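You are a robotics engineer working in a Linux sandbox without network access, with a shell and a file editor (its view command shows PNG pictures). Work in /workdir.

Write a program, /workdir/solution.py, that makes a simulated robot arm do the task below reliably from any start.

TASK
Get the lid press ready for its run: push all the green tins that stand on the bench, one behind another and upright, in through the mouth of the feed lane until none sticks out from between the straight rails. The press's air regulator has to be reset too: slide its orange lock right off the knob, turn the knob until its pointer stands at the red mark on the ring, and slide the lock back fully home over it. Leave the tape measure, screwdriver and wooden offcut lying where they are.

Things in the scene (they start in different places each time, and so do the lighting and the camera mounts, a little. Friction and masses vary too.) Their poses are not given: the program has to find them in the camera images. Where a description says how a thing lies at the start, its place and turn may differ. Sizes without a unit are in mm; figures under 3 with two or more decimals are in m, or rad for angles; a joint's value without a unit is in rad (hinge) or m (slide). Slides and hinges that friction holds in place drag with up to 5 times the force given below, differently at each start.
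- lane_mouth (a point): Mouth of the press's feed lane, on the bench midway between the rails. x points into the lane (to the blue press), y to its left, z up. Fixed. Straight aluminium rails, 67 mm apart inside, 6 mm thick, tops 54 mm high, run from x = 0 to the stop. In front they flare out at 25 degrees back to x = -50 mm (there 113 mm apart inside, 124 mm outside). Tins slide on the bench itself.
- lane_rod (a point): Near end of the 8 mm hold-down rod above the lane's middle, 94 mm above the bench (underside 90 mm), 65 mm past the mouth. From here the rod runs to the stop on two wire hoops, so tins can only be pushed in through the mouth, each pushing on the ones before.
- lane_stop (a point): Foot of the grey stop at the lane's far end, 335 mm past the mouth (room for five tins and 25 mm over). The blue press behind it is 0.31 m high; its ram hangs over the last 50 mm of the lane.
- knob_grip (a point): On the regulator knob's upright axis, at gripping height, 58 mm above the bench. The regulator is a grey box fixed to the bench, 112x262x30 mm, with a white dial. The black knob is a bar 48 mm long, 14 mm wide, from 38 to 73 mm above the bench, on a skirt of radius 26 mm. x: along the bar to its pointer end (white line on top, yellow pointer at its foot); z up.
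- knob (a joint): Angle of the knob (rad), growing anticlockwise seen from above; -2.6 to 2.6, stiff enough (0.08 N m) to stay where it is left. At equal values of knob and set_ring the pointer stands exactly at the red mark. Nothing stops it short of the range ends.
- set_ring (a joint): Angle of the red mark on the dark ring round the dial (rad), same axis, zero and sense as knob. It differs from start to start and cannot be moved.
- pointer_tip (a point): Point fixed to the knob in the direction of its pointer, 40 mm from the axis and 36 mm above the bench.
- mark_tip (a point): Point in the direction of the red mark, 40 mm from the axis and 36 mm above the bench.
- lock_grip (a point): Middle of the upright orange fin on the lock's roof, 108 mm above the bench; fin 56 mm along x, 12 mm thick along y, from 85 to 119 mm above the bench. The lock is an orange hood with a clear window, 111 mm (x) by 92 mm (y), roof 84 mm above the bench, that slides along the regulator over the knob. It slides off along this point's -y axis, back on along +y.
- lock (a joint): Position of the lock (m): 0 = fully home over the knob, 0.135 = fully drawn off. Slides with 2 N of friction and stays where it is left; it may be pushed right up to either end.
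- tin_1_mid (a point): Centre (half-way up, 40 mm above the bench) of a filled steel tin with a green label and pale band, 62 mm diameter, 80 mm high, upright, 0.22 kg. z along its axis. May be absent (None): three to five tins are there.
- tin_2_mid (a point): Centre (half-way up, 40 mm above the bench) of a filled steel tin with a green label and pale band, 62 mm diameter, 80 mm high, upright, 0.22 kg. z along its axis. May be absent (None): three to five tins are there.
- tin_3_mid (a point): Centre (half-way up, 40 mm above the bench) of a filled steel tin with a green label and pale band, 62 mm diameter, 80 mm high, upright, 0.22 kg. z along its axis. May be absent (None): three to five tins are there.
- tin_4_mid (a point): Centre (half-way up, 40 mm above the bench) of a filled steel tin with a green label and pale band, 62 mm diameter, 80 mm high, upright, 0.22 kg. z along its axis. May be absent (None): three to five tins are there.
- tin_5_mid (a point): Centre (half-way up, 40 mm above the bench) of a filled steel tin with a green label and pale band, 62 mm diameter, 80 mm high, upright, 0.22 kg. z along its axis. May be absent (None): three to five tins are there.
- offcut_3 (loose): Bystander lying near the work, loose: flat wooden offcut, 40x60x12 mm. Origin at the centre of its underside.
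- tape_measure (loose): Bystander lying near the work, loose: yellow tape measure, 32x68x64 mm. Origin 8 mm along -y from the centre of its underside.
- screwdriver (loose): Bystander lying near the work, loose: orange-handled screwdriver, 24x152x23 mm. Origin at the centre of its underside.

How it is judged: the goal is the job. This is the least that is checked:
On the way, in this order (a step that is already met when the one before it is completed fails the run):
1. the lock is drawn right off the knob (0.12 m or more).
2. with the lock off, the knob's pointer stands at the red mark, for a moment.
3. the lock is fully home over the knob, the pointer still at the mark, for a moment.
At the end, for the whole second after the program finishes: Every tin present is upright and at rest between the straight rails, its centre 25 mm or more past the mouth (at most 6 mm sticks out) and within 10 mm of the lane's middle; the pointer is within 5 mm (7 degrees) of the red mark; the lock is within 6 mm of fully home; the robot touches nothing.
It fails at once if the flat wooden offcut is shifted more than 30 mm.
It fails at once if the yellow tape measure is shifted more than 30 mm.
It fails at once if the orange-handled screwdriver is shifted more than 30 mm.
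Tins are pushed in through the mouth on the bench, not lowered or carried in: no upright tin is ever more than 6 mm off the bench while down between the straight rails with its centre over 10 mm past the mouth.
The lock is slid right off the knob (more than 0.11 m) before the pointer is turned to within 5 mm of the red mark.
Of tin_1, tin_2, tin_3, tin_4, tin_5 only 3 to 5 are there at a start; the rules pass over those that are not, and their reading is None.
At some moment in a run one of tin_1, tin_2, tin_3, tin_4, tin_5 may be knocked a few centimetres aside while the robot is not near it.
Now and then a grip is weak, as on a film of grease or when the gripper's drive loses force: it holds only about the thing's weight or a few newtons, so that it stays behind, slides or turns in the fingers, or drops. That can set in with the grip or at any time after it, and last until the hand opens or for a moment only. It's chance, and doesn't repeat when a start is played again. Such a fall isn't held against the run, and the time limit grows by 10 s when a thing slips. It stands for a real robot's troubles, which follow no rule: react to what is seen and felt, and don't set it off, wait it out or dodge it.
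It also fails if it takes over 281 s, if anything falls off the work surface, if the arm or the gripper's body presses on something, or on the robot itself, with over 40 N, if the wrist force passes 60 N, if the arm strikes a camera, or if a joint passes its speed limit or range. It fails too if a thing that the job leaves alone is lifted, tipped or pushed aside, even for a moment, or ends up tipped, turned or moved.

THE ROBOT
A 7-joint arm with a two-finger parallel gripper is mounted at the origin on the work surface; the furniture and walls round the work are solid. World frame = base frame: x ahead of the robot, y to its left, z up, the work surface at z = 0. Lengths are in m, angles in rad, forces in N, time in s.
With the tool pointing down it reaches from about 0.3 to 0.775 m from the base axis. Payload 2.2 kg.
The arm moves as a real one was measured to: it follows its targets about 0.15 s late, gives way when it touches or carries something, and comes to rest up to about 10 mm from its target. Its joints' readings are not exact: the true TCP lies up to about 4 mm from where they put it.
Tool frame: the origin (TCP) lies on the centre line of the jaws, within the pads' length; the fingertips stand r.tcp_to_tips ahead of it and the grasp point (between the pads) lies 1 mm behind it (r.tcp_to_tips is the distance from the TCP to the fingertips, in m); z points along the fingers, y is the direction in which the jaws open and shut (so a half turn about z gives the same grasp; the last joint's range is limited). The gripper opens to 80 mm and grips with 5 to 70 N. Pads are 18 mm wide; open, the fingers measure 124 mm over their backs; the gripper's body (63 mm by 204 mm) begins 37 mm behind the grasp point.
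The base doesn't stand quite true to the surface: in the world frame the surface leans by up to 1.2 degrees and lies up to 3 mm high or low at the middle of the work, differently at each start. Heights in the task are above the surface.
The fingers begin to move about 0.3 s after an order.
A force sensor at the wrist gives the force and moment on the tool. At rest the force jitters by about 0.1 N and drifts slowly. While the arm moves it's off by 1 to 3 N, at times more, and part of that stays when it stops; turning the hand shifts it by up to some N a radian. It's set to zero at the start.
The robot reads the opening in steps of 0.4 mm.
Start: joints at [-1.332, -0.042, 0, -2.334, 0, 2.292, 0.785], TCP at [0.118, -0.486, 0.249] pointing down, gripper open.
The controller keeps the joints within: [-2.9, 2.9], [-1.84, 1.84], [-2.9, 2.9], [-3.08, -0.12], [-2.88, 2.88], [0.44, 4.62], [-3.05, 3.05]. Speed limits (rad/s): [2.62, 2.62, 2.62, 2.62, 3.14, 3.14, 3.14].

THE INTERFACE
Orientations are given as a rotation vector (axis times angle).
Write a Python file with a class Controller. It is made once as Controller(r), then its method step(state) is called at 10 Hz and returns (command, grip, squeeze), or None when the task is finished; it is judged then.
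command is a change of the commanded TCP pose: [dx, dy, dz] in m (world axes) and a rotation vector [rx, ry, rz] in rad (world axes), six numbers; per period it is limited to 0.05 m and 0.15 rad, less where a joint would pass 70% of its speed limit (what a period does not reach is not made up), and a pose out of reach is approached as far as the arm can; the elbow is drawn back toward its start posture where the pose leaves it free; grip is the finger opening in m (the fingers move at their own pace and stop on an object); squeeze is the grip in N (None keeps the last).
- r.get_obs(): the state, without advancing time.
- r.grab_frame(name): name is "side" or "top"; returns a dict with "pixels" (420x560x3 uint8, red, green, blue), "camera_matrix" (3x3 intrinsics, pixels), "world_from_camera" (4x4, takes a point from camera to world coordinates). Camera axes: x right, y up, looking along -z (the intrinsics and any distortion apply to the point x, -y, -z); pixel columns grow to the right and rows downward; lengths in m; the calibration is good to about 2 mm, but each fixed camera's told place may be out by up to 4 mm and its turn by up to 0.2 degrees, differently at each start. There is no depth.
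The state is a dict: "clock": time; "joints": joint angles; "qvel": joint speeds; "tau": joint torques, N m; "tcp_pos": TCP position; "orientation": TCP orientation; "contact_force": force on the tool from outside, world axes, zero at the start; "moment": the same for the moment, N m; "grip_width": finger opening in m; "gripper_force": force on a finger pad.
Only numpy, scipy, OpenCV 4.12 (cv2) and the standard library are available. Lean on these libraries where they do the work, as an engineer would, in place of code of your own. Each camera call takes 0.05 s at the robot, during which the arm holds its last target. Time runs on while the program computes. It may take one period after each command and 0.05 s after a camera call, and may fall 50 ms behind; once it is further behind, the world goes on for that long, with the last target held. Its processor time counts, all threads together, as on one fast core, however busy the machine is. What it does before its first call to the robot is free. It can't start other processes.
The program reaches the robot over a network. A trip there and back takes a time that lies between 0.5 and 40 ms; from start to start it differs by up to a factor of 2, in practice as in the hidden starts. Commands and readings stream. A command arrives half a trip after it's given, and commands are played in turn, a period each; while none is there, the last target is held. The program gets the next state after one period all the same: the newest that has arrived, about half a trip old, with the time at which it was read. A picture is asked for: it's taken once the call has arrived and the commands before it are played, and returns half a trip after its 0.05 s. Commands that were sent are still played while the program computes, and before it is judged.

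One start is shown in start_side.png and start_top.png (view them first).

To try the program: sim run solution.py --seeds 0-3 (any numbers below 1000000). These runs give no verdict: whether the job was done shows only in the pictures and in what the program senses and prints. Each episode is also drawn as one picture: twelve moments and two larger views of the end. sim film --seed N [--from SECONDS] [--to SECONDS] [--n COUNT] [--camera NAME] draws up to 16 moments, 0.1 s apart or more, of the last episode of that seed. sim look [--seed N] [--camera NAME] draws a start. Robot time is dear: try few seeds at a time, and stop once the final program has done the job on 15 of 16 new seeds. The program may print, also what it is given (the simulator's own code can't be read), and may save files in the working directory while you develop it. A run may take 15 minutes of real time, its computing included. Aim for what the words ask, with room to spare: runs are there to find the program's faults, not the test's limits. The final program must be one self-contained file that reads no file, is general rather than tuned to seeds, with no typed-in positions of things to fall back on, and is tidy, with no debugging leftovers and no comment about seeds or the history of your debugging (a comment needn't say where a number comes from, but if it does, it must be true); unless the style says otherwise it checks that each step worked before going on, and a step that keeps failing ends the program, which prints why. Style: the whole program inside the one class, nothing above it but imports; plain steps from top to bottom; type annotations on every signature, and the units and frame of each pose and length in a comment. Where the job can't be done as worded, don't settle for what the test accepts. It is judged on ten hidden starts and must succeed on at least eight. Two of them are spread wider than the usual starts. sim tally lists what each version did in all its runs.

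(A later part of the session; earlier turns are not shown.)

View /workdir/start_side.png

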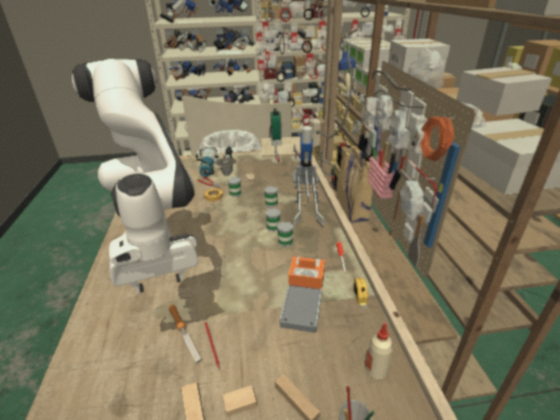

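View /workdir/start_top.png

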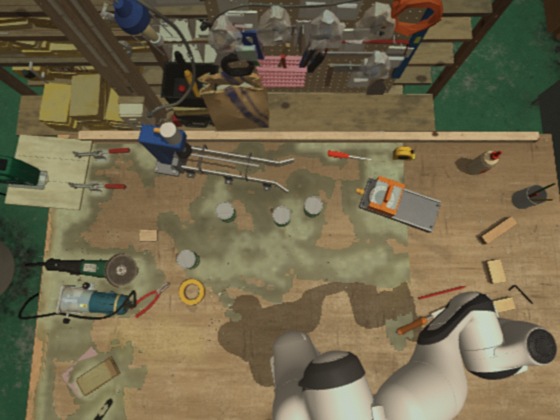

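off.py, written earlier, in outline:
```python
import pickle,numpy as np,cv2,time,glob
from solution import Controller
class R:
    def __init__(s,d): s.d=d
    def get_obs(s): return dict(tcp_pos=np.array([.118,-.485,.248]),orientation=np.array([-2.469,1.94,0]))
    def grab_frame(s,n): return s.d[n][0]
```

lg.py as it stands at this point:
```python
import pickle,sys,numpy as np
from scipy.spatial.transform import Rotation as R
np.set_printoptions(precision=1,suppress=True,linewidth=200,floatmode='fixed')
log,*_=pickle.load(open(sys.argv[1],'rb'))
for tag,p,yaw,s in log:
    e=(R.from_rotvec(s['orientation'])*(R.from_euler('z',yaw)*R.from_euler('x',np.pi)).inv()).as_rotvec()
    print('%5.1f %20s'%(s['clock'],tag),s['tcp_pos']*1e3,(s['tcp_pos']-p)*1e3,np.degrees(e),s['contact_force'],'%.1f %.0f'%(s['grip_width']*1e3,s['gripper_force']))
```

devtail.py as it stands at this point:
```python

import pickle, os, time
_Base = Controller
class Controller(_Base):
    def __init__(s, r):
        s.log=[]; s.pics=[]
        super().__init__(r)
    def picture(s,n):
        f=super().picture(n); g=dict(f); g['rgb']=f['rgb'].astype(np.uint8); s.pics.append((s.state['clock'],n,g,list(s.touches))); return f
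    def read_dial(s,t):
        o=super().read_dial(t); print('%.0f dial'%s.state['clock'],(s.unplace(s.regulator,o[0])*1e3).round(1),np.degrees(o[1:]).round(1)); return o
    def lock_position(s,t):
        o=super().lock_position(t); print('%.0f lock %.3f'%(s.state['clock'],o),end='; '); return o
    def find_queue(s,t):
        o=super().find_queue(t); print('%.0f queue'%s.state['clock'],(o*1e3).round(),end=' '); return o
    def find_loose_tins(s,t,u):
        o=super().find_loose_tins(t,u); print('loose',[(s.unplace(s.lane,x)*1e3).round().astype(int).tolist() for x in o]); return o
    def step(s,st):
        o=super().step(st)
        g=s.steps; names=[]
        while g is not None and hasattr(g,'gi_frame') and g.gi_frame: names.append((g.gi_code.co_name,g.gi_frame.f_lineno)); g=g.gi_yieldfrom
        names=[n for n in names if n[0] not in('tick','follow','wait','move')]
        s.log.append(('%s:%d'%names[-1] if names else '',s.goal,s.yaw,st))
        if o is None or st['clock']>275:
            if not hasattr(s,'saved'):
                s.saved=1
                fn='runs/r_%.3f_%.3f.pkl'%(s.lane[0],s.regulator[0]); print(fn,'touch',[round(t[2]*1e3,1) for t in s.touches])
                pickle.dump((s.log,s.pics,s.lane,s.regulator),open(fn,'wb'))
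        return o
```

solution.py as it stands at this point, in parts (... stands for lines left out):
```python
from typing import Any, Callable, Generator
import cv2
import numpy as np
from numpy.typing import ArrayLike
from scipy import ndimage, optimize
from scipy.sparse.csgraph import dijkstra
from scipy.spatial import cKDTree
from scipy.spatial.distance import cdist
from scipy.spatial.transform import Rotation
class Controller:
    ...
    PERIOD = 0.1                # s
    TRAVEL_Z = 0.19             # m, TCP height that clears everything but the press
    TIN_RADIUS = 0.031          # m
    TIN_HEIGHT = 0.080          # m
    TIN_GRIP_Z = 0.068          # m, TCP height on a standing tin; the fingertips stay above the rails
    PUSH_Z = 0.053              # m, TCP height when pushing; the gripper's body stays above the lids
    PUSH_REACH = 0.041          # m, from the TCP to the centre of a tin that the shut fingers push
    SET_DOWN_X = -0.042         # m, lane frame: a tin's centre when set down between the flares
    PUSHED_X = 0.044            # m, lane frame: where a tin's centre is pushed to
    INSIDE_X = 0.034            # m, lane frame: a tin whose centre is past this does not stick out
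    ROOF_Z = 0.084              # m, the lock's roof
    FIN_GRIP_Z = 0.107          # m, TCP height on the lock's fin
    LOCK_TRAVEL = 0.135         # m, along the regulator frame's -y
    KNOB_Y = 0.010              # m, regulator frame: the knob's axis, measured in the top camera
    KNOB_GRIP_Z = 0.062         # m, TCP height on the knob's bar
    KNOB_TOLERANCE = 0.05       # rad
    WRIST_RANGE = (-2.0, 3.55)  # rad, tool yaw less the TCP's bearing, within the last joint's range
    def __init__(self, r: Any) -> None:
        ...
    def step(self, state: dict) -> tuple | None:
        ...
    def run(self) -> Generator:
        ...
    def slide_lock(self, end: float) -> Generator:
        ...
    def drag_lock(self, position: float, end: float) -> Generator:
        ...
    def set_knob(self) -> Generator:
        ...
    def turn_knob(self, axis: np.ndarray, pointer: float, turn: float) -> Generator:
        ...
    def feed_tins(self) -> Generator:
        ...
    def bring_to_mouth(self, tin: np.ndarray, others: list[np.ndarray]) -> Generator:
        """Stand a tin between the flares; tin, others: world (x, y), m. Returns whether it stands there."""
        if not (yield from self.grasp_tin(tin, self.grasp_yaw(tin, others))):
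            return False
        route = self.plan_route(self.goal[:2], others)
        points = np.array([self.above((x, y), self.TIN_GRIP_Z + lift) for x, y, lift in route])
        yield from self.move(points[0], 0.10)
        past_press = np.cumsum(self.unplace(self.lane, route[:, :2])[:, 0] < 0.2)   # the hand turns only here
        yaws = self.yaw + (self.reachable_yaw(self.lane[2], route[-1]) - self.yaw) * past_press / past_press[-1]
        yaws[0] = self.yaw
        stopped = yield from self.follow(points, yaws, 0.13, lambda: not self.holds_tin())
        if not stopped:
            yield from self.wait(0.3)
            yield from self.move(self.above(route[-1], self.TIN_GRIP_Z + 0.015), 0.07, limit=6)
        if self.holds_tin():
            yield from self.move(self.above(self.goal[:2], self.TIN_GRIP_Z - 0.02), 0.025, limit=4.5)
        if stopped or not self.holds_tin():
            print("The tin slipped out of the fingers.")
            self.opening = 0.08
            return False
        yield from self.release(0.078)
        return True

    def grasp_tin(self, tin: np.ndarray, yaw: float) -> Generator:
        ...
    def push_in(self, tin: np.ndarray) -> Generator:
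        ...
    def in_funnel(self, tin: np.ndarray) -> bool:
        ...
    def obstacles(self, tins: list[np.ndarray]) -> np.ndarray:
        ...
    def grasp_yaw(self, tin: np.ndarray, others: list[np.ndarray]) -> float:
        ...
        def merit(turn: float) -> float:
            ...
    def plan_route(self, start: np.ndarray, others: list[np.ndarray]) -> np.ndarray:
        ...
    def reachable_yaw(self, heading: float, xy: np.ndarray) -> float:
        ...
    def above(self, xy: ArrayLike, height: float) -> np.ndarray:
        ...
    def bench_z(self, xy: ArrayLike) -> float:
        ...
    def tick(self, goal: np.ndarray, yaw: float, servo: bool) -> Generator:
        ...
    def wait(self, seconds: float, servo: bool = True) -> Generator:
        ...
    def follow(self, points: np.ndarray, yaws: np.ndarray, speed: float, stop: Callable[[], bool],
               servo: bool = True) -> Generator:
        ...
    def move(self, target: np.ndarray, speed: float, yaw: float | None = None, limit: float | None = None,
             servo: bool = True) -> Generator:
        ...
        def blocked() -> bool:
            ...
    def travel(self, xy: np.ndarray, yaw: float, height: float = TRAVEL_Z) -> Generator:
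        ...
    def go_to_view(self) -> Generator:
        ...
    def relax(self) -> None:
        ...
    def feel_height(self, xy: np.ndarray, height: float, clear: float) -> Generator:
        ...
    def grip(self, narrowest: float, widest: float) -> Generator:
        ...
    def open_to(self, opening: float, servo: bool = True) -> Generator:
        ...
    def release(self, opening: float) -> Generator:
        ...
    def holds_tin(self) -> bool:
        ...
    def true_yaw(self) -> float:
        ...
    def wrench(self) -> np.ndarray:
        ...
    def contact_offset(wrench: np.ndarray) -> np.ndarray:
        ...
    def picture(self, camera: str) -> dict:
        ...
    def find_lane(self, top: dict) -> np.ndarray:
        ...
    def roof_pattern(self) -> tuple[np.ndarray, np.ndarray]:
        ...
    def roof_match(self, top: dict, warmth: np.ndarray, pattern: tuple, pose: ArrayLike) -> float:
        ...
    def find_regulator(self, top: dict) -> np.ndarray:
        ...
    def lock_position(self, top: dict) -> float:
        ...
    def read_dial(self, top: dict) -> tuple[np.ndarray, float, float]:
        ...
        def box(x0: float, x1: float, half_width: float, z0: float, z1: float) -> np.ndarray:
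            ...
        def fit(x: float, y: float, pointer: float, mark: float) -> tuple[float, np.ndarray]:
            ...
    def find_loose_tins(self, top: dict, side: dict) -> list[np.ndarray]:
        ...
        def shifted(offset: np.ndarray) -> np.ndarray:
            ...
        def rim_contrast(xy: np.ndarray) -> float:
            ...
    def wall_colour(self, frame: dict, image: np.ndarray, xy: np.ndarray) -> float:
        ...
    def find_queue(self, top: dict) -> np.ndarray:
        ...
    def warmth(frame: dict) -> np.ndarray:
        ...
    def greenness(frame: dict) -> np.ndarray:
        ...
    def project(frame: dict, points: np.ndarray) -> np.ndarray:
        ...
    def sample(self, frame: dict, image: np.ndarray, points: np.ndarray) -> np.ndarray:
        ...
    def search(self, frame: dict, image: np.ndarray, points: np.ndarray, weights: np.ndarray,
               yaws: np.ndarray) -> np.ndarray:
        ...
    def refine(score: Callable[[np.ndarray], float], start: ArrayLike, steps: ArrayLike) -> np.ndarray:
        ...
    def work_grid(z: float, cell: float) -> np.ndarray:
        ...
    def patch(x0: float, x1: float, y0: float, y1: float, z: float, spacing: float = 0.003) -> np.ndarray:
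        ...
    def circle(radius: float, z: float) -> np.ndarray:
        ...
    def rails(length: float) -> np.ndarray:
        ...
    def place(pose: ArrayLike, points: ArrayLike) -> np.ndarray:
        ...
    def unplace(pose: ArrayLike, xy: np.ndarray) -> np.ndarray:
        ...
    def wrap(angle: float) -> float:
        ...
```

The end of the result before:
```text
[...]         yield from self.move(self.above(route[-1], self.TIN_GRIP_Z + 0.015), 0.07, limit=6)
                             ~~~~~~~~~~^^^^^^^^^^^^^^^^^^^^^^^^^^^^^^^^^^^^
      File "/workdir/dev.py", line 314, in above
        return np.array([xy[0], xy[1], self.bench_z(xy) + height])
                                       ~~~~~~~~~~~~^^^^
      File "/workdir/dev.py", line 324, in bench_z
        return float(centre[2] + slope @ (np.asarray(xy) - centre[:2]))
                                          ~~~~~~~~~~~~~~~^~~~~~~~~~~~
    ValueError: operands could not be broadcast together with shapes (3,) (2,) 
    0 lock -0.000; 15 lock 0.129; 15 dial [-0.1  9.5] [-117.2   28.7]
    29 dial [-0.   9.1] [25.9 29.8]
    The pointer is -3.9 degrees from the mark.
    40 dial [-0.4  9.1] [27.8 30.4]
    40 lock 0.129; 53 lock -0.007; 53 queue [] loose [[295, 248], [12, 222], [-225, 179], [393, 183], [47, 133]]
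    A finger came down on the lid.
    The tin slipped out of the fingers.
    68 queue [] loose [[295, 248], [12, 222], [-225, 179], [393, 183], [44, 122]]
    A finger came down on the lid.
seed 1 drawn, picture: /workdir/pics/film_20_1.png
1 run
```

```bash
cd /workdir; python3 - <<'E'
from off import *
for fn in sorted(glob.glob('data/*')):
    c=mk(pickle.load(open(fn,'rb'))); t=c.picture('top'); b=t['rgb'].sum(2); b=cv2.morphologyEx(b,cv2.MORPH_BLACKHAT,np.ones((5,5),np.uint8))
    ys=np.arange(-.2,-.15,.0005); v=[c.sample(t,b,c.place(c.regulator,[(.04,y,.031),(-.04,y,.031)])).min() for y in ys]; print(ys[np.argmax(v)].round(4),round(max(v)),end=' | ')
E
sed -i 's/self.above(route\[-1\], /self.above(route[-1, :2], /' solution.py
python3 - <<'E'
s=open('/workdir/devtail.py').read()
s=s.replace("        o=super().step(st)\n","        try: o=super().step(st)\n        except Exception:\n            import traceback; print(traceback.format_exc()); o=None\n        if st['clock']>STOP: o=None\n").replace("_Base =","STOP=300\n_Base =")
open('/workdir/devtail.py','w').write(s)
E
cat solution.py devtail.py | sed 's/^STOP=300/STOP=100/' > dev.py; sim run dev.py --seeds 1-1; python3 lg.py runs/r_0.627_0.491.pkl > l.txt; awk '$1>19 && $1<26.5' l.txt | awk 'NR%2'; awk '$1>56 && $1<68' l.txt
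```

```text
-0.1795 140 | -0.18 107 | -0.1925 128 | -0.1785 154 | -0.1795 193 | -0.1865 154 | -0.1785 132 | -0.175 149 | -0.1875 162 | -0.188 158 | -0.1805 106 | -0.178 116 | -0.178 167 | -0.1765 132 | -0.183 161 | -0.177 145 | seed 1: ran (101.39 s, 0.58 s of it while the program computed)
  peaks (forces smoothed over 0.04 s; joint_speed as a share of its limit): {'wrist_N': 20.36, 'joint_speed': 0.5}
  printed:
    0 lock -0.000; 15 lock 0.129; 15 dial [-0.   9.5] [-117.2   28.3]
    28 dial [-0.4  9.1] [25.9 28.7]
    The pointer is -2.9 degrees from the mark.
    40 dial [-0.4  9.1] [29.4 30. ]
    40 lock 0.129; 52 lock -0.007; 52 queue [] loose [[295, 248], [12, 222], [-225, 179], [392, 184], [47, 133]]
    A finger came down on the lid.
    The tin slipped out of the fingers.
    68 queue [] loose [[295, 248], [12, 222], [-225, 179], [393, 183], [46, 117]]
    94 queue [] loose [[295, 248], [12, 222], [-225, 179], [393, 183]]
    runs/r_0.627_0.491.pkl touch [np.float64(2.0), np.float64(1.6), np.float64(1.4), np.float64(2.6)]
seed 1 drawn, picture: /workdir/pics/film_21_1.png
1 run
 19.1             grip:424 [ 493.9 -359.0   67.3] [ 1.3 -1.2  3.3] [1.3 0.6 0.4] [-1.0 -0.5  0.1] 45.0 0
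 19.3             grip:424 [ 493.8 -359.1   67.3] [ 1.3 -1.3  3.3] [1.2 0.7 0.5] [-1.3 -0.5  0.2] 45.0 0
 19.5             grip:427 [ 493.8 -359.2   67.2] [ 1.2 -1.4  3.3] [1.2 0.7 0.5] [-0.9 -0.5  0.1] 31.0 0
 19.7             grip:427 [ 498.9 -362.9   67.0] [ 6.4 -5.1  3.0] [ 0.5 -0.1  0.4] [-5.7  3.3  7.2] 14.0 40
 19.9        turn_knob:138 [ 498.9 -362.8   67.0] [ 6.3 -5.0  3.0] [ 0.5 -0.1 -3.1] [-3.0  1.2  6.3] 14.0 40
 20.1        turn_knob:138 [ 498.9 -362.8   67.0] [ 6.3 -5.0  3.0] [  0.5  -0.0 -10.6] [-3.6  1.1  6.7] 14.0 40
 20.3        turn_knob:138 [ 498.7 -362.7   67.0] [ 6.1 -4.9  3.0] [  0.4   0.1 -17.1] [-5.4  2.6  8.2] 14.0 40
 20.5        turn_knob:138 [ 498.2 -362.4   67.0] [ 5.6 -4.6  3.0] [ -0.0   0.3 -19.0] [-5.8  3.2  9.1] 14.0 40
 20.7        turn_knob:138 [ 497.5 -362.2   67.0] [ 4.9 -4.4  3.0] [ -0.0   0.4 -19.3] [-5.6  2.6  8.4] 14.0 40
 20.9        turn_knob:138 [ 496.7 -362.1   67.1] [ 4.1 -4.3  3.1] [ -0.0   0.4 -19.3] [-4.8  1.4  6.0] 14.0 40
 21.1        turn_knob:138 [ 495.8 -362.1   67.1] [ 3.3 -4.3  3.2] [ -0.1   0.4 -19.3] [-2.3  1.0  0.7] 14.0 40
 21.3        turn_knob:138 [ 495.1 -362.3   67.1] [ 2.6 -4.5  3.1] [ -0.1   0.4 -19.3] [-1.9  0.4  1.3] 14.0 40
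 21.5        turn_knob:138 [ 494.5 -362.7   67.1] [ 1.9 -4.8  3.2] [ -0.2   0.3 -19.3] [-3.8  0.6  1.9] 14.0 40
 21.7        turn_knob:138 [ 493.8 -363.1   67.1] [ 1.3 -5.3  3.1] [ -0.2   0.3 -19.4] [-2.6 -1.1  3.2] 14.0 40
 21.9        turn_knob:138 [ 493.3 -363.6   67.1] [ 0.8 -5.8  3.1] [ -0.2   0.3 -19.4] [-1.9  0.1  0.8] 14.0 40
 22.1        turn_knob:138 [ 492.9 -364.3   67.1] [ 0.4 -6.5  3.1] [ -0.3   0.3 -19.4] [-1.3 -0.4  0.4] 14.0 40
 22.3        turn_knob:138 [ 492.6 -364.9   67.1] [ 0.0 -7.1  3.1] [ -0.3   0.2 -19.4] [-0.2 -2.8  0.7] 14.0 40
 22.5        turn_knob:138 [ 492.5 -365.7   67.0] [-0.1 -7.9  3.1] [ -0.4   0.1 -16.0] [-0.3 -2.9  0.2] 14.0 40
 22.7        turn_knob:138 [ 492.5 -366.3   67.0] [-0.0 -8.5  3.0] [-0.4  0.1 -9.8] [-0.1 -3.9 -0.2] 14.0 40
 22.9        turn_knob:140 [ 492.6 -366.7   67.0] [ 0.1 -8.8  3.0] [-0.4  0.1 -4.0] [-0.4 -3.3 -0.1] 14.0 40
 23.1        turn_knob:140 [ 492.6 -366.9   67.1] [ 0.0 -9.1  3.1] [-0.4  0.1 -2.0] [ 0.1 -2.8 -1.1] 14.0 40
 23.3        turn_knob:144 [ 492.7 -367.0   66.9] [ 0.1 -9.2  2.9] [-0.5  0.1 -3.1] [-4.8  1.1  8.4] 14.0 40
 23.5        turn_knob:140 [ 492.7 -367.0   66.9] [ 0.2 -9.2  2.9] [-0.4  0.2 -2.1] [-4.4  0.6  7.0] 14.0 40
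 23.7        turn_knob:140 [ 492.8 -367.1   66.9] [ 0.2 -9.3  2.9] [-0.4  0.3 -1.4] [-4.3  0.7  6.8] 14.0 40
 23.9          release:445 [ 492.8 -367.1   67.0] [-0.0 -0.0  0.0] [-0.3  0.4  0.0] [-3.9  0.8  6.7] 14.0 40
 24.1          open_to:436 [ 492.5 -367.3   67.0] [-0.3 -0.2  0.0] [-0.0  0.3 -0.6] [0.9 2.4 4.4] 14.0 40
 24.3          open_to:436 [ 492.5 -367.3   67.0] [-0.3 -0.2  0.0] [ 0.0  0.3 -0.6] [1.2 2.5 3.7] 14.0 40
 24.5          open_to:436 [ 492.4 -367.2   66.7] [-0.4 -0.1 -0.3] [ 0.1  0.4 -0.6] [ 0.3  2.6 -0.1] 18.5 0
 24.7          open_to:436 [ 491.6 -367.6   66.0] [-1.2 -0.5 -1.0] [ 0.1  0.4 -0.5] [ 0.7  2.7 -0.1] 37.8 0
 24.9           travel:382 [ 491.5 -367.2   65.4] [ -0.0   0.2 -13.8] [ 0.2  0.5 -0.5] [0.3 2.6 0.1] 45.0 0
 25.1           travel:382 [ 491.9 -368.6   68.2] [  0.4  -1.1 -42.6] [ 0.1  0.3 -0.5] [ 0.9  3.1 -0.7] 45.0 0
 25.3           travel:382 [ 497.2 -373.1   92.6] [  5.7  -5.7 -54.3] [-0.7 -0.8 -0.5] [ 0.1  2.4 -0.5] 45.0 0
 25.5           travel:382 [ 498.7 -374.1  133.1] [  7.1  -6.7 -45.4] [-1.0 -0.9 -0.5] [ 0.5  1.5 -1.1] 45.0 0
 25.7           travel:382 [ 496.9 -373.0  169.3] [  5.3  -5.6 -22.7] [-1.0 -0.8 -0.5] [ 0.7  1.3 -0.0] 45.0 0
 25.9           travel:389 [ 494.7 -371.5  188.9] [10.5 -1.8 -4.3] [-1.0 -0.6  1.3] [0.4 2.7 1.2] 45.0 0
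 26.1           travel:389 [ 490.2 -372.0  189.4] [23.1  3.1 -6.4] [-0.7 -0.2  5.2] [ 0.4  2.1 -0.4] 45.0 0
 26.3           travel:389 [ 475.5 -376.6  188.6] [ 35.3   6.9 -11.4] [-0.3  0.2  9.9] [ 1.2  2.6 -0.4] 45.0 0
 56.1      feel_height:409 [493.7 133.0 134.9] [-0.6 -2.3 22.9] [ 0.5  1.2 -0.1] [ 0.8  1.6 -0.3] 20.0 0
 56.2      feel_height:410 [494.1 133.3 122.8] [-0.2 -2.0 10.8] [0.6 1.3 0.1] [0.3 0.9 0.3] 20.0 0
 56.3      feel_height:410 [494.9 133.7 114.6] [ 0.5 -1.6  2.6] [0.6 1.3 0.2] [-0.5  2.7 -1.0] 20.0 0
 56.4      feel_height:410 [496.0 134.5 111.3] [ 1.7 -0.8 -0.7] [0.6 1.2 0.2] [-0.2  2.2 -0.1] 20.0 0
 56.5      feel_height:411 [497.3 135.3 111.7] [ 2.9 -0.0  1.2] [0.5 1.1 0.3] [-0.1  2.2  0.2] 20.0 0
 56.6      feel_height:411 [498.0 135.9 112.0] [3.6 0.6 4.5] [0.4 1.0 0.4] [-0.4  2.6  0.2] 20.0 0
 56.7      feel_height:411 [497.9 135.9 111.8] [3.5 0.6 7.1] [0.3 1.0 0.5] [-0.3  2.9  0.4] 20.0 0
 56.8      feel_height:411 [497.7 135.6 111.2] [3.3 0.3 9.5] [0.2 1.0 0.5] [-0.3  2.5  0.6] 20.0 0
 56.9      feel_height:411 [497.1 135.3 109.5] [ 2.7 -0.0 10.7] [0.1 1.1 0.5] [-0.4  2.6  1.3] 20.0 0
 57.0      feel_height:411 [496.2 135.1 106.3] [ 1.8 -0.2 10.5] [-0.0  1.1  0.5] [-0.4  2.7  0.5] 20.0 0
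 57.1      feel_height:411 [495.3 135.0 102.8] [ 0.9 -0.3  9.9] [-0.0  1.2  0.6] [-0.5  2.2  0.5] 20.0 0
 57.2      feel_height:411 [494.7 134.9  99.5] [ 0.4 -0.4  9.6] [-0.1  1.2  0.6] [-0.2  3.4 -0.5] 20.0 0
 57.3      feel_height:411 [494.5 135.0  96.7] [ 0.1 -0.3  9.6] [-0.1  1.1  0.6] [-0.2  3.1 -0.4] 20.0 0
 57.4      feel_height:411 [494.3 135.0  94.0] [-0.1 -0.3  9.8] [-0.1  1.1  0.6] [-0.8  2.3  0.8] 20.0 0
 57.5      feel_height:411 [494.1 135.0  91.1] [-0.2 -0.3 10.0] [-0.1  1.1  0.7] [-0.6  3.0  0.4] 20.0 0
 57.6      feel_height:418 [494.6 135.1  89.6] [ 0.3 -0.2 -3.0] [-0.2  0.9  0.7] [-4.1  2.3 11.4] 20.0 6
 57.7      feel_height:418 [494.9 135.2  89.5] [ 0.5 -0.1 -9.0] [-0.2  0.8  0.7] [-1.8  2.4  9.2] 20.0 4
 57.8      feel_height:418 [495.2 135.4  89.8] [  0.8   0.1 -11.8] [-0.3  0.8  0.8] [-0.7  2.4  1.7] 20.0 1
 57.9        grasp_tin:204 [496.1 135.6  90.6] [  1.7   0.3 -13.0] [-0.3  0.7  0.7] [-0.5  3.2 -0.2] 20.0 0
 58.0        grasp_tin:204 [497.8 136.0  93.3] [  3.5   0.7 -12.3] [-0.2  0.3  0.6] [-0.6  3.2  0.0] 20.0 0
 58.1          open_to:436 [499.3 136.4  96.7] [ 5.0  1.1 -8.9] [-0.1 -0.0  0.4] [-0.7  2.3  0.7] 20.0 0
 58.2          open_to:436 [500.4 136.9  99.3] [ 6.0  1.6 -6.3] [-0.0 -0.3  0.3] [-1.0  3.1  0.2] 20.0 0
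 58.3          open_to:436 [500.4 137.1 100.4] [ 6.0  1.8 -5.2] [ 0.0 -0.4  0.2] [-0.3  3.2 -0.0] 20.0 0
 58.4          open_to:436 [499.0 136.8 100.1] [ 4.6  1.5 -5.5] [-0.0 -0.3  0.1] [0.0 3.0 0.2] 20.0 0
 58.5          open_to:436 [497.2 136.3  99.5] [ 2.9  1.0 -6.1] [-0.1 -0.1  0.0] [-0.6  2.5  0.1] 24.6 0
 58.6          open_to:436 [495.7 135.8  99.3] [ 1.3  0.5 -6.3] [-0.1 -0.0 -0.0] [-0.2  2.4  0.3] 34.0 0
 58.7          open_to:436 [494.8 135.5  99.9] [ 0.4  0.2 -5.7] [-0.2 -0.0 -0.1] [0.3 2.2 0.4] 43.8 0
 58.8          open_to:436 [494.5 135.4 101.4] [ 0.2  0.1 -4.2] [-0.2 -0.2 -0.2] [-0.1  2.9 -0.3] 54.1 0
 58.9          open_to:436 [494.6 135.4 103.2] [ 0.2  0.1 -2.3] [-0.1 -0.3 -0.3] [-0.3  2.9  0.1] 63.9 0
 59.0          open_to:436 [494.6 135.4 104.8] [ 0.2  0.1 -0.8] [-0.1 -0.5 -0.4] [-0.4  2.5  0.4] 74.1 0
 59.1        grasp_tin:208 [494.5 135.4 105.8] [0.1 0.1 1.8] [-0.1 -0.5 -0.4] [-0.5  2.3  0.2] 79.4 0
 59.2        grasp_tin:208 [494.4 135.3 106.2] [-0.0 -0.0  5.5] [-0.1 -0.6 -0.5] [-0.5  2.8  0.4] 79.8 0
 59.3        grasp_tin:208 [494.0 135.2 106.0] [-0.4 -0.1  8.5] [-0.1 -0.5 -0.5] [-0.2  2.6  0.1] 80.1 0
 59.4        grasp_tin:208 [492.8 134.8 105.1] [-1.5 -0.5 11.0] [-0.2 -0.4 -0.5] [-0.5  2.6  0.2] 80.1 0
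 59.5        grasp_tin:208 [491.2 134.3 103.9] [-3.2 -1.1 13.0] [-0.3 -0.2 -0.5] [-0.1  2.9  0.3] 80.1 0
 59.6        grasp_tin:208 [489.6 133.8 102.8] [-4.8 -1.5 15.2] [-0.4 -0.0 -0.5] [-0.3  2.9  0.6] 80.1 0
 59.7        grasp_tin:208 [488.6 133.5 101.3] [-5.7 -1.8 17.0] [-0.4  0.1 -0.5] [-0.5  3.3  0.8] 80.1 0
 59.8        grasp_tin:208 [487.4 133.3  98.7] [-6.9 -2.0 17.6] [-0.5  0.4 -0.5] [-0.5  3.1 -0.1] 80.1 0
 59.9        grasp_tin:208 [486.5 133.1  95.5] [-7.9 -2.2 17.7] [-0.6  0.7 -0.5] [-0.3  2.4  0.4] 80.1 0
 60.0        grasp_tin:208 [487.2 133.3  92.5] [-7.2 -2.0 18.0] [-0.6  0.7 -0.5] [-0.5  2.4  0.4] 80.1 0
 60.1        grasp_tin:208 [488.9 133.8  89.4] [-5.5 -1.5 18.2] [-0.6  0.7 -0.5] [-0.7  3.3  0.1] 80.1 0
 60.2        grasp_tin:214 [492.3 133.9  88.9] [-2.1 -1.4 17.7] [-0.6  0.4 -0.5] [-2.1  1.1  7.4] 80.1 4
 60.3        grasp_tin:214 [494.8 133.9  88.8] [ 0.4 -1.4 17.6] [-0.5  0.3 -0.6] [-1.0  0.4  8.3] 80.1 4
 60.4        grasp_tin:217 [496.4 133.6  88.7] [ 0.0  0.0 -3.0] [-0.6  0.2 -0.6] [-1.4  0.6  8.2] 80.1 4
 60.5        grasp_tin:217 [497.0 133.4  88.6] [ 0.5 -0.2 -9.0] [-0.6  0.1 -0.6] [-1.5  0.7  8.4] 80.1 4
 60.6        grasp_tin:217 [497.5 132.7  89.0] [  1.0  -0.9 -11.7] [-0.6  0.1 -0.6] [-1.4  2.6  1.8] 80.1 1
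 60.7        grasp_tin:204 [498.2 131.7  90.0] [  0.1  -0.4 -13.1] [-0.4  0.0 -0.6] [-0.6  2.5  0.1] 80.1 0
 60.8        grasp_tin:204 [499.6 131.9  93.0] [ -0.1   1.1 -12.6] [-0.3 -0.3 -0.5] [-1.1  1.9  0.3] 80.1 0
 60.9        grasp_tin:208 [501.3 132.2  96.7] [ 1.6  1.4 -7.3] [-0.2 -0.7 -0.5] [-0.3  3.3 -0.3] 80.1 0
 61.0        grasp_tin:208 [502.3 131.7  99.7] [ 2.6  0.9 -1.0] [-0.1 -0.9 -0.5] [-0.6  3.0  0.2] 80.1 0
 61.1        grasp_tin:208 [502.4 131.1 101.3] [2.7 0.3 3.9] [-0.1 -0.9 -0.5] [-0.5  2.6  0.9] 80.1 0
 61.2        grasp_tin:208 [500.8 130.9 100.4] [1.1 0.2 6.3] [-0.1 -0.7 -0.5] [-1.5  3.1  0.3] 80.1 0
 61.3        grasp_tin:208 [498.4 130.6  98.8] [-1.3 -0.2  7.9] [-0.2 -0.5 -0.5] [-0.3  2.6  0.3] 80.1 0
 61.4        grasp_tin:208 [496.6 129.8  97.5] [-3.1 -1.0  9.9] [-0.3 -0.2 -0.5] [-0.7  3.1  0.2] 80.1 0
 61.5        grasp_tin:208 [495.2 129.0  96.4] [-4.5 -1.7 12.1] [-0.3 -0.1 -0.5] [-0.3  2.0  0.2] 80.1 0
 61.6        grasp_tin:208 [494.3 128.7  95.0] [-5.4 -2.0 14.0] [-0.4  0.1 -0.5] [-0.6  2.3  0.8] 80.1 0
 61.7        grasp_tin:208 [493.0 128.6  92.4] [-6.7 -2.1 14.6] [-0.5  0.4 -0.5] [ 0.2  2.5 -0.1] 80.1 0
 61.8        grasp_tin:208 [491.8 128.6  89.2] [-7.9 -2.2 14.7] [-0.5  0.7 -0.4] [0.2 2.2 0.2] 80.1 0
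 61.9        grasp_tin:208 [492.4 128.9  86.2] [-7.3 -1.9 15.0] [-0.5  0.7 -0.4] [-0.6  3.9  0.4] 80.1 0
 62.0        grasp_tin:208 [494.1 129.4  83.2] [-5.6 -1.4 13.6] [-0.5  0.7 -0.4] [-0.2  2.2 -0.0] 80.1 0
 62.1        grasp_tin:208 [496.0 129.9  80.1] [-3.7 -0.8 10.5] [-0.5  0.7 -0.4] [0.5 1.7 0.3] 80.1 0
 62.2        grasp_tin:208 [497.9 130.4  77.0] [-1.8 -0.4  7.4] [-0.5  0.8 -0.5] [-0.5  2.3 -0.4] 80.1 0
 62.3        grasp_tin:208 [499.6 130.8  75.1] [-0.1 -0.0  5.5] [-0.5  0.8 -0.5] [-0.7  2.8  0.2] 80.1 0
 62.4             grip:424 [501.0 131.1  74.7] [1.3 0.3 5.1] [-0.5  0.7 -0.5] [-0.4  2.7  0.1] 80.1 0
 62.5             grip:424 [501.7 131.3  75.0] [2.0 0.5 5.4] [-0.5  0.7 -0.5] [0.0 2.3 0.3] 80.1 0
 62.6             grip:424 [501.8 131.4  75.1] [2.1 0.6 5.5] [-0.5  0.6 -0.5] [-0.3  2.5 -0.0] 80.1 0
 62.7             grip:424 [501.8 131.4  75.1] [2.1 0.6 5.5] [-0.5  0.6 -0.5] [-0.4  2.6  0.5] 80.1 0
 62.8             grip:424 [501.8 131.4  75.1] [2.1 0.6 5.5] [-0.5  0.6 -0.5] [-0.6  2.4  0.3] 75.2 0
 62.9             grip:427 [501.9 131.3  75.1] [2.2 0.6 5.5] [-0.5  0.6 -0.5] [-0.6  2.5  0.4] 65.8 0
 63.0             grip:427 [502.0 131.2  75.2] [2.3 0.4 5.6] [-0.5  0.6 -0.5] [-0.5  2.4  0.4] 61.2 40
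 63.1   bring_to_mouth:178 [502.0 131.2  75.2] [2.3 0.4 2.4] [-0.4  0.6 -0.5] [-0.4  2.4  0.6] 61.2 40
 63.2   bring_to_mouth:178 [502.0 131.2  75.1] [ 2.3  0.4 -4.0] [-0.4  0.6 -0.5] [-0.4  2.5  0.4] 61.2 40
 63.3   bring_to_mouth:178 [502.1 131.2  75.2] [  2.4   0.5 -13.4] [-0.4  0.6 -0.5] [-0.3  2.1 -0.8] 61.2 40
 63.4   bring_to_mouth:178 [502.6 131.5  75.6] [  2.9   0.8 -22.5] [-0.4  0.6 -0.5] [-1.2  2.5 -2.2] 61.2 40
 63.5   bring_to_mouth:178 [504.9 132.3  78.1] [  5.2   1.5 -26.3] [-0.3  0.2 -0.5] [-0.1  2.2 -2.9] 61.6 17
 63.6   bring_to_mouth:178 [508.2 133.0  85.2] [  8.5   2.2 -22.4] [-0.1 -0.5 -0.5] [-1.7  2.0 -0.9] 61.2 17
 63.7   bring_to_mouth:182 [510.3 133.4  95.0] [ 10.6   2.7 -12.6] [-0.1 -0.8 -1.4] [0.6 3.2 1.4] 48.0 0
 63.8           travel:382 [510.1 133.4 103.8] [ 0.0  0.0 -4.4] [-0.1 -1.0 -1.4] [0.8 3.8 0.9] 28.0 0
 63.9           travel:382 [507.0 132.6 107.5] [-3.1 -0.8 -9.5] [-0.1 -0.9 -1.1] [-0.2  2.4  1.0] 8.3 0
 64.0           travel:382 [506.1 131.7 107.8] [ -4.0  -1.7 -22.3] [-0.2 -0.9 -0.7] [-0.5  3.5 -0.1] 1.1 0
 64.1           travel:382 [509.3 130.9 110.0] [ -0.8  -2.5 -37.7] [-0.2 -1.1 -0.6] [-1.1  3.5  0.2] 0.4 0
 64.2           travel:382 [513.8 131.3 115.8] [  3.7  -2.1 -49.4] [-0.2 -1.2 -0.5] [-1.0  2.5 -0.6] 5.3 0
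 64.3           travel:382 [517.7 132.1 128.2] [  7.6  -1.3 -50.2] [-0.2 -1.3 -0.5] [-0.7  3.6 -0.3] 14.4 0
 64.4           travel:382 [519.9 132.6 146.7] [  9.8  -0.8 -40.5] [-0.3 -1.4 -0.5] [-1.7  3.6  0.7] 24.6 0
 64.5           travel:382 [519.7 132.7 166.1] [  9.6  -0.7 -25.5] [-0.3 -1.4 -0.6] [0.2 2.8 0.4] 34.4 0
 64.6           travel:389 [517.9 132.4 181.0] [  8.7   2.5 -10.9] [-0.4 -1.4  0.1] [-0.2  2.7  1.8] 44.6 0
 64.7           travel:389 [516.4 132.1 189.1] [ 9.0  9.3 -3.4] [-0.4 -1.3  1.3] [-0.1  3.4  1.5] 54.4 0
 64.8           travel:389 [515.2 131.4 190.9] [10.6 19.1 -2.4] [-0.5 -1.1  3.0] [-0.8  3.4  1.9] 64.3 0
 64.9           travel:389 [513.5 127.7 188.8] [12.7 29.5 -5.7] [-0.6 -0.7  5.1] [0.3 3.1 0.8] 74.5 0
 65.0           travel:389 [510.8 119.8 186.6] [15.0 39.0 -9.2] [-0.7 -0.3  7.3] [-0.8  2.9 -0.9] 79.4 0
 65.1           travel:389 [507.7 108.0 187.0] [ 18.2  48.0 -10.6] [-0.7 -0.1  9.5] [ 0.5  2.9 -0.6] 79.8 0
 65.2           travel:389 [503.6  92.4 189.5] [ 22.0  56.3 -10.0] [-0.7 -0.1 11.6] [ 0.0  3.1 -0.9] 80.1 0
 65.3           travel:389 [498.0  72.8 192.7] [25.9 63.8 -9.1] [-0.7 -0.0 13.4] [1.0 4.3 0.0] 80.1 0
 65.4           travel:389 [490.7  49.8 195.2] [30.2 70.7 -9.1] [-0.7  0.1 15.2] [2.0 1.9 0.0] 80.1 0
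 65.5           travel:389 [482.0  23.8 197.2] [33.8 74.2 -9.7] [-0.6  0.2 16.4] [-0.6  3.9 -2.0] 80.1 0
 65.6           travel:389 [471.8  -5.0 199.2] [ 36.6  74.5 -10.3] [-0.3  0.3 16.8] [2.9 1.3 0.9] 80.1 0
 65.7           travel:389 [460.0 -35.3 201.6] [ 38.7  72.9 -10.4] [ 0.0  0.2 16.9] [2.7 3.1 0.1] 80.1 0
 65.8           travel:389 [447.1 -65.0 204.4] [ 40.5  71.3 -10.2] [ 0.4  0.0 16.8] [1.0 2.7 0.6] 80.1 0
 65.9           travel:389 [433.0 -93.9 207.2] [41.9 70.2 -9.9] [ 0.5 -0.1 16.7] [ 1.8  1.0 -0.9] 80.1 0
 66.0           travel:389 [ 418.2 -122.2  210.0] [43.3 69.3 -9.7] [ 0.5 -0.2 16.7] [-1.0  0.3  1.0] 80.1 0
 66.1           travel:389 [ 402.6 -150.1  212.8] [44.8 68.2 -9.4] [ 0.5 -0.3 16.7] [-2.2 -0.2 -0.7] 80.1 0
 66.2           travel:389 [ 386.3 -177.8  215.6] [46.3 66.9 -9.2] [ 0.4 -0.4 16.7] [-1.9  0.9 -0.1] 80.1 0
 66.3           travel:389 [ 369.1 -205.0  218.4] [47.8 65.7 -8.9] [ 0.4 -0.5 16.7] [1.7 2.0 2.5] 80.1 0
 66.4           travel:389 [ 351.2 -231.7  221.3] [49.2 64.5 -8.6] [ 0.3 -0.5 16.7] [2.7 1.8 1.4] 80.1 0
 66.5           travel:389 [ 332.2 -257.6  223.7] [50.4 63.7 -8.7] [ 0.2 -0.7 16.7] [ 2.8 -0.7  1.2] 80.1 0
 66.6           travel:389 [ 311.8 -282.3  225.7] [51.1 63.7 -9.4] [ 0.1 -0.8 16.7] [0.1 0.4 2.2] 80.1 0
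 66.7           travel:389 [ 291.1 -306.7  228.2] [52.2 63.5 -9.3] [-0.1 -1.0 16.8] [0.6 0.4 1.1] 80.1 0
 66.8           travel:389 [ 269.9 -330.5  232.2] [53.6 63.4 -7.9] [-0.3 -1.2 16.8] [-1.4  0.5 -0.2] 80.1 0
 66.9           travel:389 [ 247.6 -353.4  237.3] [52.1 61.3 -5.1] [-0.6 -1.5 16.2] [ 1.2 -2.8 -1.1] 80.1 0
 67.0           travel:389 [ 224.3 -375.8  242.4] [47.4 56.8 -2.0] [-0.9 -1.7 15.0] [-0.3 -0.1  0.8] 80.1 0
 67.1           travel:389 [ 200.9 -397.4  246.1] [40.4 50.3  0.0] [-1.3 -1.6 13.5] [-0.3 -0.0  1.3] 80.1 0
 67.2           travel:389 [ 179.6 -416.9  248.4] [33.1 43.3  0.9] [-1.6 -1.2 12.0] [ 1.7 -0.5  1.2] 80.1 0
 67.3           travel:389 [ 161.4 -433.5  249.8] [26.2 36.5  1.2] [-1.7 -0.7 10.4] [-0.0 -0.7  0.0] 80.1 0
 67.4           travel:389 [ 146.7 -447.3  250.8] [20.1 30.0  1.3] [-1.8 -0.4  8.6] [-0.2 -1.5  1.0] 80.1 0
 67.5           travel:389 [ 134.4 -458.8  251.6] [13.6 23.4  1.5] [-1.7 -0.2  6.9] [2.5 0.9 0.2] 80.1 0
 67.6           travel:389 [ 124.2 -468.0  252.2] [ 6.2 16.6  1.8] [-1.6 -0.1  5.1] [-2.0  0.9 -0.5] 80.1 0
 67.7           travel:389 [ 116.4 -474.8  252.5] [-4.7  7.2  2.5] [-1.6 -0.1  2.6] [0.2 0.0 0.3] 80.1 0
```

```bash
cd /workdir; awk '$1>76.5 && $1<92' l.txt | awk 'NR%2'; sim film --seed 1 --from 78 --to 91 --n 12; python3 - <<'E'
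from off import *
log,pics,lane,reg=pickle.load(open('runs/r_0.627_0.491.pkl','rb'))
c=mk(pickle.load(open('data/c01.pkl','rb')))
def loc(f,pose,z,x0,x1,y0,y1,res):
    X,Y=np.meshgrid(np.arange(x1,x0,-res),np.arange(y1,y0,-res),indexing='ij')
    uv=c.project(f,c.place(pose,np.stack([X,Y,X*0+z],-1))).astype(np.float32)
    return cv2.remap(f['rgb'],uv[...,0],uv[...,1],cv2.INTER_CUBIC)[...,::-1].copy()
print([(round(p[0]),p[1]) for p in pics])
T=[p[2] for p in pics if p[1]=='top']
cv2.imwrite('a.png',np.hstack([loc(T[4],reg,.034,-.07,.07,-.06,.08,.00028)[:500],loc(T[5],reg,.034,-.07,.07,-.06,.08,.00028)[:500],loc(T[-1],lane,.08,-.08,.17,-.1,.1,.0005)[:500]]))
E
```

View /workdir/a.png

```text
 76.7             grip:427 [512.1 133.9  77.6] [2.3 0.2 8.1] [-0.5  0.7 -0.5] [-0.3  2.0  0.7] 61.2 40
 76.8   bring_to_mouth:178 [512.2 133.9  77.6] [ 2.3  0.2 -1.4] [-0.5  0.7 -0.5] [-0.6  2.0  1.5] 61.2 40
 77.0   bring_to_mouth:178 [512.7 134.5  78.0] [  2.9   0.8 -20.0] [-0.5  0.6 -0.5] [-0.2  3.0 -1.4] 61.2 40
 77.2   bring_to_mouth:178 [518.3 136.1  87.9] [  8.4   2.5 -19.6] [-0.2 -0.4 -0.5] [-0.6  2.4 -1.7] 61.2 40
 77.5   bring_to_mouth:182 [519.7 136.1 104.9] [ 9.9  3.6 -2.6] [-0.1 -0.8 -3.3] [ 0.0  2.7 -1.4] 60.9 40
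 77.7   bring_to_mouth:182 [512.4 134.2 107.1] [ 3.3 16.2 -0.4] [-0.3 -0.4 -4.9] [-0.1  2.4 -1.1] 60.9 40
 77.8   bring_to_mouth:182 [507.0 125.1 104.7] [-1.1 30.3 -2.9] [-0.6  0.1 -4.7] [-0.7  3.1 -0.3] 60.9 40
 78.0   bring_to_mouth:182 [506.9 102.7 106.0] [ 3.9 32.7 -1.6] [-0.8  0.2 -5.0] [-0.8  2.9 -1.6] 60.9 40
 78.2   bring_to_mouth:182 [504.6  75.7 107.3] [ 3.7 31.0 -0.2] [-0.9  0.5 -5.8] [ 0.6  3.6 -2.1] 60.9 40
 78.5   bring_to_mouth:182 [499.4  51.3 108.1] [-3.7 31.6  0.5] [-0.9  0.9 -6.5] [-0.2  2.1 -0.6] 60.9 40
 78.7   bring_to_mouth:182 [499.0  25.9 109.2] [-17.3  27.6   1.5] [-0.8  1.0 -6.4] [ 0.4  2.4 -1.3] 60.9 40
 78.8   bring_to_mouth:182 [503.4   2.5 111.8] [-31.8  21.1   4.1] [-0.7  0.6 -6.6] [-1.1  2.3 -2.0] 60.9 40
 79.0   bring_to_mouth:182 [518.9 -15.0 118.9] [-40.0  11.3  11.2] [-0.7 -0.8 -6.4] [-1.4  3.1 -1.8] 60.9 40
 79.2   bring_to_mouth:182 [540.4 -26.6 118.6] [-43.5  -3.1  11.0] [-0.7 -1.4 -6.5] [-1.2  2.9 -2.0] 60.9 40
 79.5   bring_to_mouth:182 [565.8 -26.5 117.6] [-40.7 -14.2  10.0] [-0.7 -1.5 -5.7] [-2.0  3.3 -1.2] 60.9 40
 79.7   bring_to_mouth:182 [589.6 -16.0 117.1] [-33.6 -22.3   9.5] [-0.3 -1.4 -5.7] [-0.2  2.4 -0.5] 60.9 40
 79.8   bring_to_mouth:182 [609.2  -0.3 116.4] [-18.3 -29.1   8.9] [ 0.4 -1.3 -6.7] [-0.6  1.6 -1.6] 60.9 40
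 80.0   bring_to_mouth:182 [619.5  23.9 114.3] [ -7.3 -19.7   6.8] [ 0.9 -1.0 -6.2] [-0.8  4.2 -1.3] 60.9 40
 80.2   bring_to_mouth:182 [622.8  40.1 109.9] [-3.9 -5.4  2.3] [ 0.9 -0.8 -5.6] [-1.7  3.7 -1.9] 60.9 40
 80.5   bring_to_mouth:184 [626.0  43.9 107.2] [-0.6 -1.5 -0.4] [ 0.8 -0.8 -2.6] [-1.4  2.0 -1.3] 60.9 40
 80.7   bring_to_mouth:185 [628.0  44.0 106.7] [ 1.4 -1.4  2.0] [ 0.8 -0.8 -1.4] [-1.6  2.2 -1.6] 60.9 40
 80.8   bring_to_mouth:185 [628.0  44.0 106.3] [ 1.4 -1.5 13.2] [ 0.8 -0.8 -1.2] [-1.4  2.7 -1.9] 60.9 40
 81.0   bring_to_mouth:185 [624.9  44.1  97.8] [-1.7 -1.3 13.2] [ 0.8  0.0 -1.1] [-0.7  2.5 -1.3] 60.9 40
 81.2   bring_to_mouth:185 [622.0  45.1  86.2] [-4.6 -0.4  1.6] [ 0.8  1.0 -1.1] [-2.1  2.4 -1.9] 60.9 40
 81.5   bring_to_mouth:187 [624.9  45.6  84.4] [-1.7  0.1  1.0] [ 0.7  0.9 -1.0] [-1.2  2.7 -2.5] 60.9 40
 81.7   bring_to_mouth:187 [627.2  45.4  85.5] [ 0.6 -0.1  6.8] [ 0.7  0.6 -1.0] [-1.6  2.9 -1.3] 60.9 40
 81.8          release:444 [626.4  45.1  81.5] [0.0 0.0 0.0] [0.6 0.9 0.0] [-2.4  4.8  4.0] 60.9 40
 82.0          release:445 [627.0  45.2  81.2] [ 0.6  0.1 -0.3] [0.5 0.9 0.1] [-2.0  3.7  3.1] 60.9 40
 82.2          open_to:436 [627.0  45.2  81.1] [ 0.6  0.0 -0.3] [0.4 0.9 0.1] [-1.7  3.7  3.3] 60.9 40
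 82.5          open_to:436 [627.0  45.1  81.1] [ 0.6 -0.1 -0.3] [0.3 0.9 0.1] [-1.8  3.6  3.2] 60.9 40
 82.7          open_to:436 [626.2  43.5  80.4] [-0.2 -1.6 -1.1] [0.2 1.0 0.0] [-1.7  2.9  0.6] 74.8 0
 82.8          push_in:229 [626.0  43.2  80.2] [-0.4 -1.9 -9.6] [0.1 1.0 0.0] [-1.4  2.6  0.5] 77.9 0
 83.0          push_in:229 [626.7  44.1  81.9] [  0.3  -1.1 -21.9] [0.1 0.9 0.1] [-1.6  2.2 -0.6] 77.9 0
 83.2          push_in:231 [631.9  45.0  95.7] [  5.5   2.8 -10.9] [ 0.1 -0.4  0.2] [-0.8  2.3  0.5] 77.9 0
 83.5          push_in:231 [631.8  44.4 104.1] [ 5.4 16.6 -2.5] [ 0.0 -0.8  0.2] [-1.5  2.6 -0.0] 77.9 0
 83.7          push_in:231 [627.5  34.0 101.9] [ 1.1 23.5 -4.7] [-0.5 -0.4 -0.4] [-2.2  3.1  0.4] 73.3 0
 83.8          push_in:231 [626.1  15.9 103.7] [-0.2 22.7 -2.9] [-0.8 -0.3 -0.6] [-2.3  3.3 -0.2] 54.1 0
 84.0          push_in:231 [625.8  -2.3 106.7] [-0.5 13.2  0.1] [-0.8 -0.5 -0.7] [-1.2  3.1  1.4] 34.0 0
 84.2          push_in:232 [625.5 -14.7 107.4] [-0.8  0.8  0.8] [-0.8 -0.5 -0.6] [-1.6  2.5  0.4] 14.0 0
 84.5          push_in:233 [625.4 -16.1 107.4] [-0.8 -0.6  3.6] [-0.7 -0.5 -0.6] [-1.4  2.7  0.1] 0.4 0
 84.7          push_in:233 [624.9 -16.0 106.9] [-1.3 -0.5 14.8] [-0.7 -0.4 -0.5] [-1.0  3.2  0.6] 0.4 0
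 84.8          push_in:233 [620.2 -15.9 102.3] [-6.0 -0.4 21.7] [-0.7  0.2 -0.5] [-1.9  2.5  0.5] 0.4 0
 85.0          push_in:233 [616.6 -15.8  91.9] [-9.6 -0.3 22.8] [-0.7  1.0 -0.5] [-1.4  2.3  0.3] 0.4 0
 85.2          push_in:233 [618.1 -15.8  80.4] [-8.2 -0.3 22.9] [-0.7  1.0 -0.5] [-2.2  2.7 -0.2] 0.4 0
 85.5          push_in:233 [622.8 -15.9  69.3] [-3.5 -0.3 14.7] [-0.7  1.0 -0.5] [-1.8  2.6  0.7] 0.4 0
 85.7          push_in:233 [626.9 -15.8  61.1] [ 0.6 -0.2  6.5] [-0.7  1.0 -0.5] [-1.3  3.1 -0.1] 0.4 0
 85.8          push_in:236 [629.7 -15.6  61.6] [ 3.4 -6.7  7.0] [-0.7  0.8 -0.5] [-1.9  2.7  0.9] 0.4 0
 86.0          push_in:236 [629.6 -12.9  61.1] [  3.3 -12.8   6.6] [-0.6  0.8 -0.3] [-1.4  2.2  0.4] 0.4 0
 86.2          push_in:236 [628.3  -3.2  57.5] [  1.9 -12.0   3.0] [-0.4  1.1  0.5] [-1.0  1.8  0.5] 0.4 0
 86.5          push_in:236 [627.7   5.6  54.6] [  1.3 -12.0   0.0] [-0.3  1.2  1.0] [-1.2  2.1  0.1] 0.4 0
 86.7          push_in:236 [627.7  13.5  54.5] [  1.2 -13.0  -0.1] [-0.3  1.1  1.0] [-1.8  0.9  0.3] 0.4 0
 86.8          push_in:236 [627.4  22.7  54.4] [  0.8 -12.6  -0.1] [-0.3  1.1  1.0] [-1.9  2.1  0.5] 0.4 0
 87.0          push_in:236 [627.1  31.3  54.5] [  0.5 -12.9  -0.1] [-0.3  1.1  1.0] [-0.6  1.9  1.0] 0.4 0
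 87.2          push_in:236 [626.6  40.2  54.4] [ -0.1 -12.8  -0.1] [-0.3  1.1  1.0] [-0.8  2.8  0.1] 0.4 0
 87.5          push_in:236 [625.9  49.2  54.5] [ -0.8 -12.6  -0.1] [-0.3  1.1  1.0] [-0.5  2.2  0.6] 0.4 0
 87.7          push_in:236 [625.3  57.8  54.5] [ -1.5 -12.8  -0.0] [-0.3  1.1  1.0] [-1.9  2.4 -0.9] 0.4 0
 87.8          push_in:236 [624.5  66.5  54.5] [ -2.3 -12.9  -0.0] [-0.3  1.1  1.0] [-1.6  2.6  0.1] 0.4 0
 88.0          push_in:236 [624.2  75.1  54.7] [ -2.6 -13.2   0.2] [-0.3  1.0  0.9] [-1.5  2.4  0.3] 0.4 0
 88.2          push_in:236 [625.6  83.9  54.7] [-1.2 -6.6  0.2] [-0.2  0.8  0.9] [-1.7  2.2 -0.2] 0.4 0
 88.5          push_in:236 [627.2  89.4  54.6] [ 0.4 -1.1  0.1] [-0.2  0.6  0.9] [-1.2  2.6  0.7] 0.4 0
 88.7          push_in:239 [627.7  89.5  54.4] [ 0.9 -1.0 -0.1] [-0.2  0.6  0.9] [-1.7  2.2  0.5] 0.4 0
 88.8          push_in:239 [627.8  89.5  54.3] [ 0.9 -1.0 -0.2] [-0.2  0.6  0.9] [-1.3  2.9  0.5] 0.4 0
 89.0          push_in:245 [627.8  89.5  54.4] [ 0.1 10.0 -0.0] [-0.2  0.6  0.9] [-1.5  2.5  0.6] 0.4 0
 89.2          push_in:245 [627.8  83.5  53.7] [ 0.1 14.0 -0.7] [-0.5  0.7  0.5] [-1.5  4.0  0.0] 0.4 0
 89.5           travel:382 [628.1  69.2  52.6] [  0.3  -6.7 -15.2] [-0.6  0.8 -0.5] [-1.4  3.2  0.3] 0.4 0
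 89.7           travel:382 [629.5  71.8  56.4] [  1.6  -4.1 -46.1] [-0.4  0.5 -0.3] [-2.3  1.7 -0.3] 0.4 0
 89.8           travel:382 [636.9  78.0  83.4] [  9.1   2.1 -58.7] [-0.2 -1.1  0.2] [-1.4  2.9 -0.3] 0.4 0
 90.0           travel:382 [638.6  78.3 127.7] [ 10.8   2.3 -48.9] [-0.3 -1.3  0.2] [-0.6  2.9  1.8] 0.4 0
 90.2           travel:382 [636.3  77.7 167.6] [  8.5   1.7 -23.9] [-0.3 -1.2  0.2] [-1.8  2.4  0.7] 0.4 0
 90.5           travel:389 [633.6  77.1 188.9] [10.5  8.2 -3.3] [-0.4 -1.0  2.0] [-1.8  3.0  1.2] 0.4 0
 90.7           travel:389 [628.5  75.1 188.4] [16.6 22.6 -5.4] [-0.5 -0.5  6.1] [-1.1  3.1 -0.3] 0.4 0
 90.8           travel:389 [618.5  60.8 186.7] [24.6 33.9 -9.6] [-0.7  0.4 10.2] [-1.2  2.4 -0.0] 0.4 0
 91.0           travel:389 [603.4  36.8 192.4] [34.4 44.4 -7.2] [-0.7  0.9 14.0] [-1.4  3.9 -0.7] 0.4 0
 91.2           travel:389 [579.4   3.6 197.6] [41.3 52.2 -6.1] [-0.6  1.8 17.2] [-0.7  2.8  0.1] 0.4 0
 91.5           travel:389 [549.6 -38.2 200.9] [43.2 51.0 -6.8] [-0.5  2.2 18.0] [-1.7  4.4  1.0] 0.4 0
 91.7           travel:389 [516.7 -79.3 205.3] [43.0 49.9 -6.5] [-0.0  2.2 18.0] [ 0.0  1.3 -0.9] 0.4 0
 91.8           travel:389 [ 483.3 -118.1  209.6] [43.1 50.7 -6.3] [ 0.7  1.9 17.7] [ 0.4  1.5 -0.1] 0.4 0
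picture: /workdir/pics/part_0_1.png
[(0, 'top'), (0, 'top'), (15, 'top'), (15, 'top'), (28, 'top'), (40, 'top'), (40, 'top'), (52, 'top'), (52, 'top'), (52, 'side'), (68, 'top'), (68, 'side'), (94, 'top'), (94, 'side')]
```

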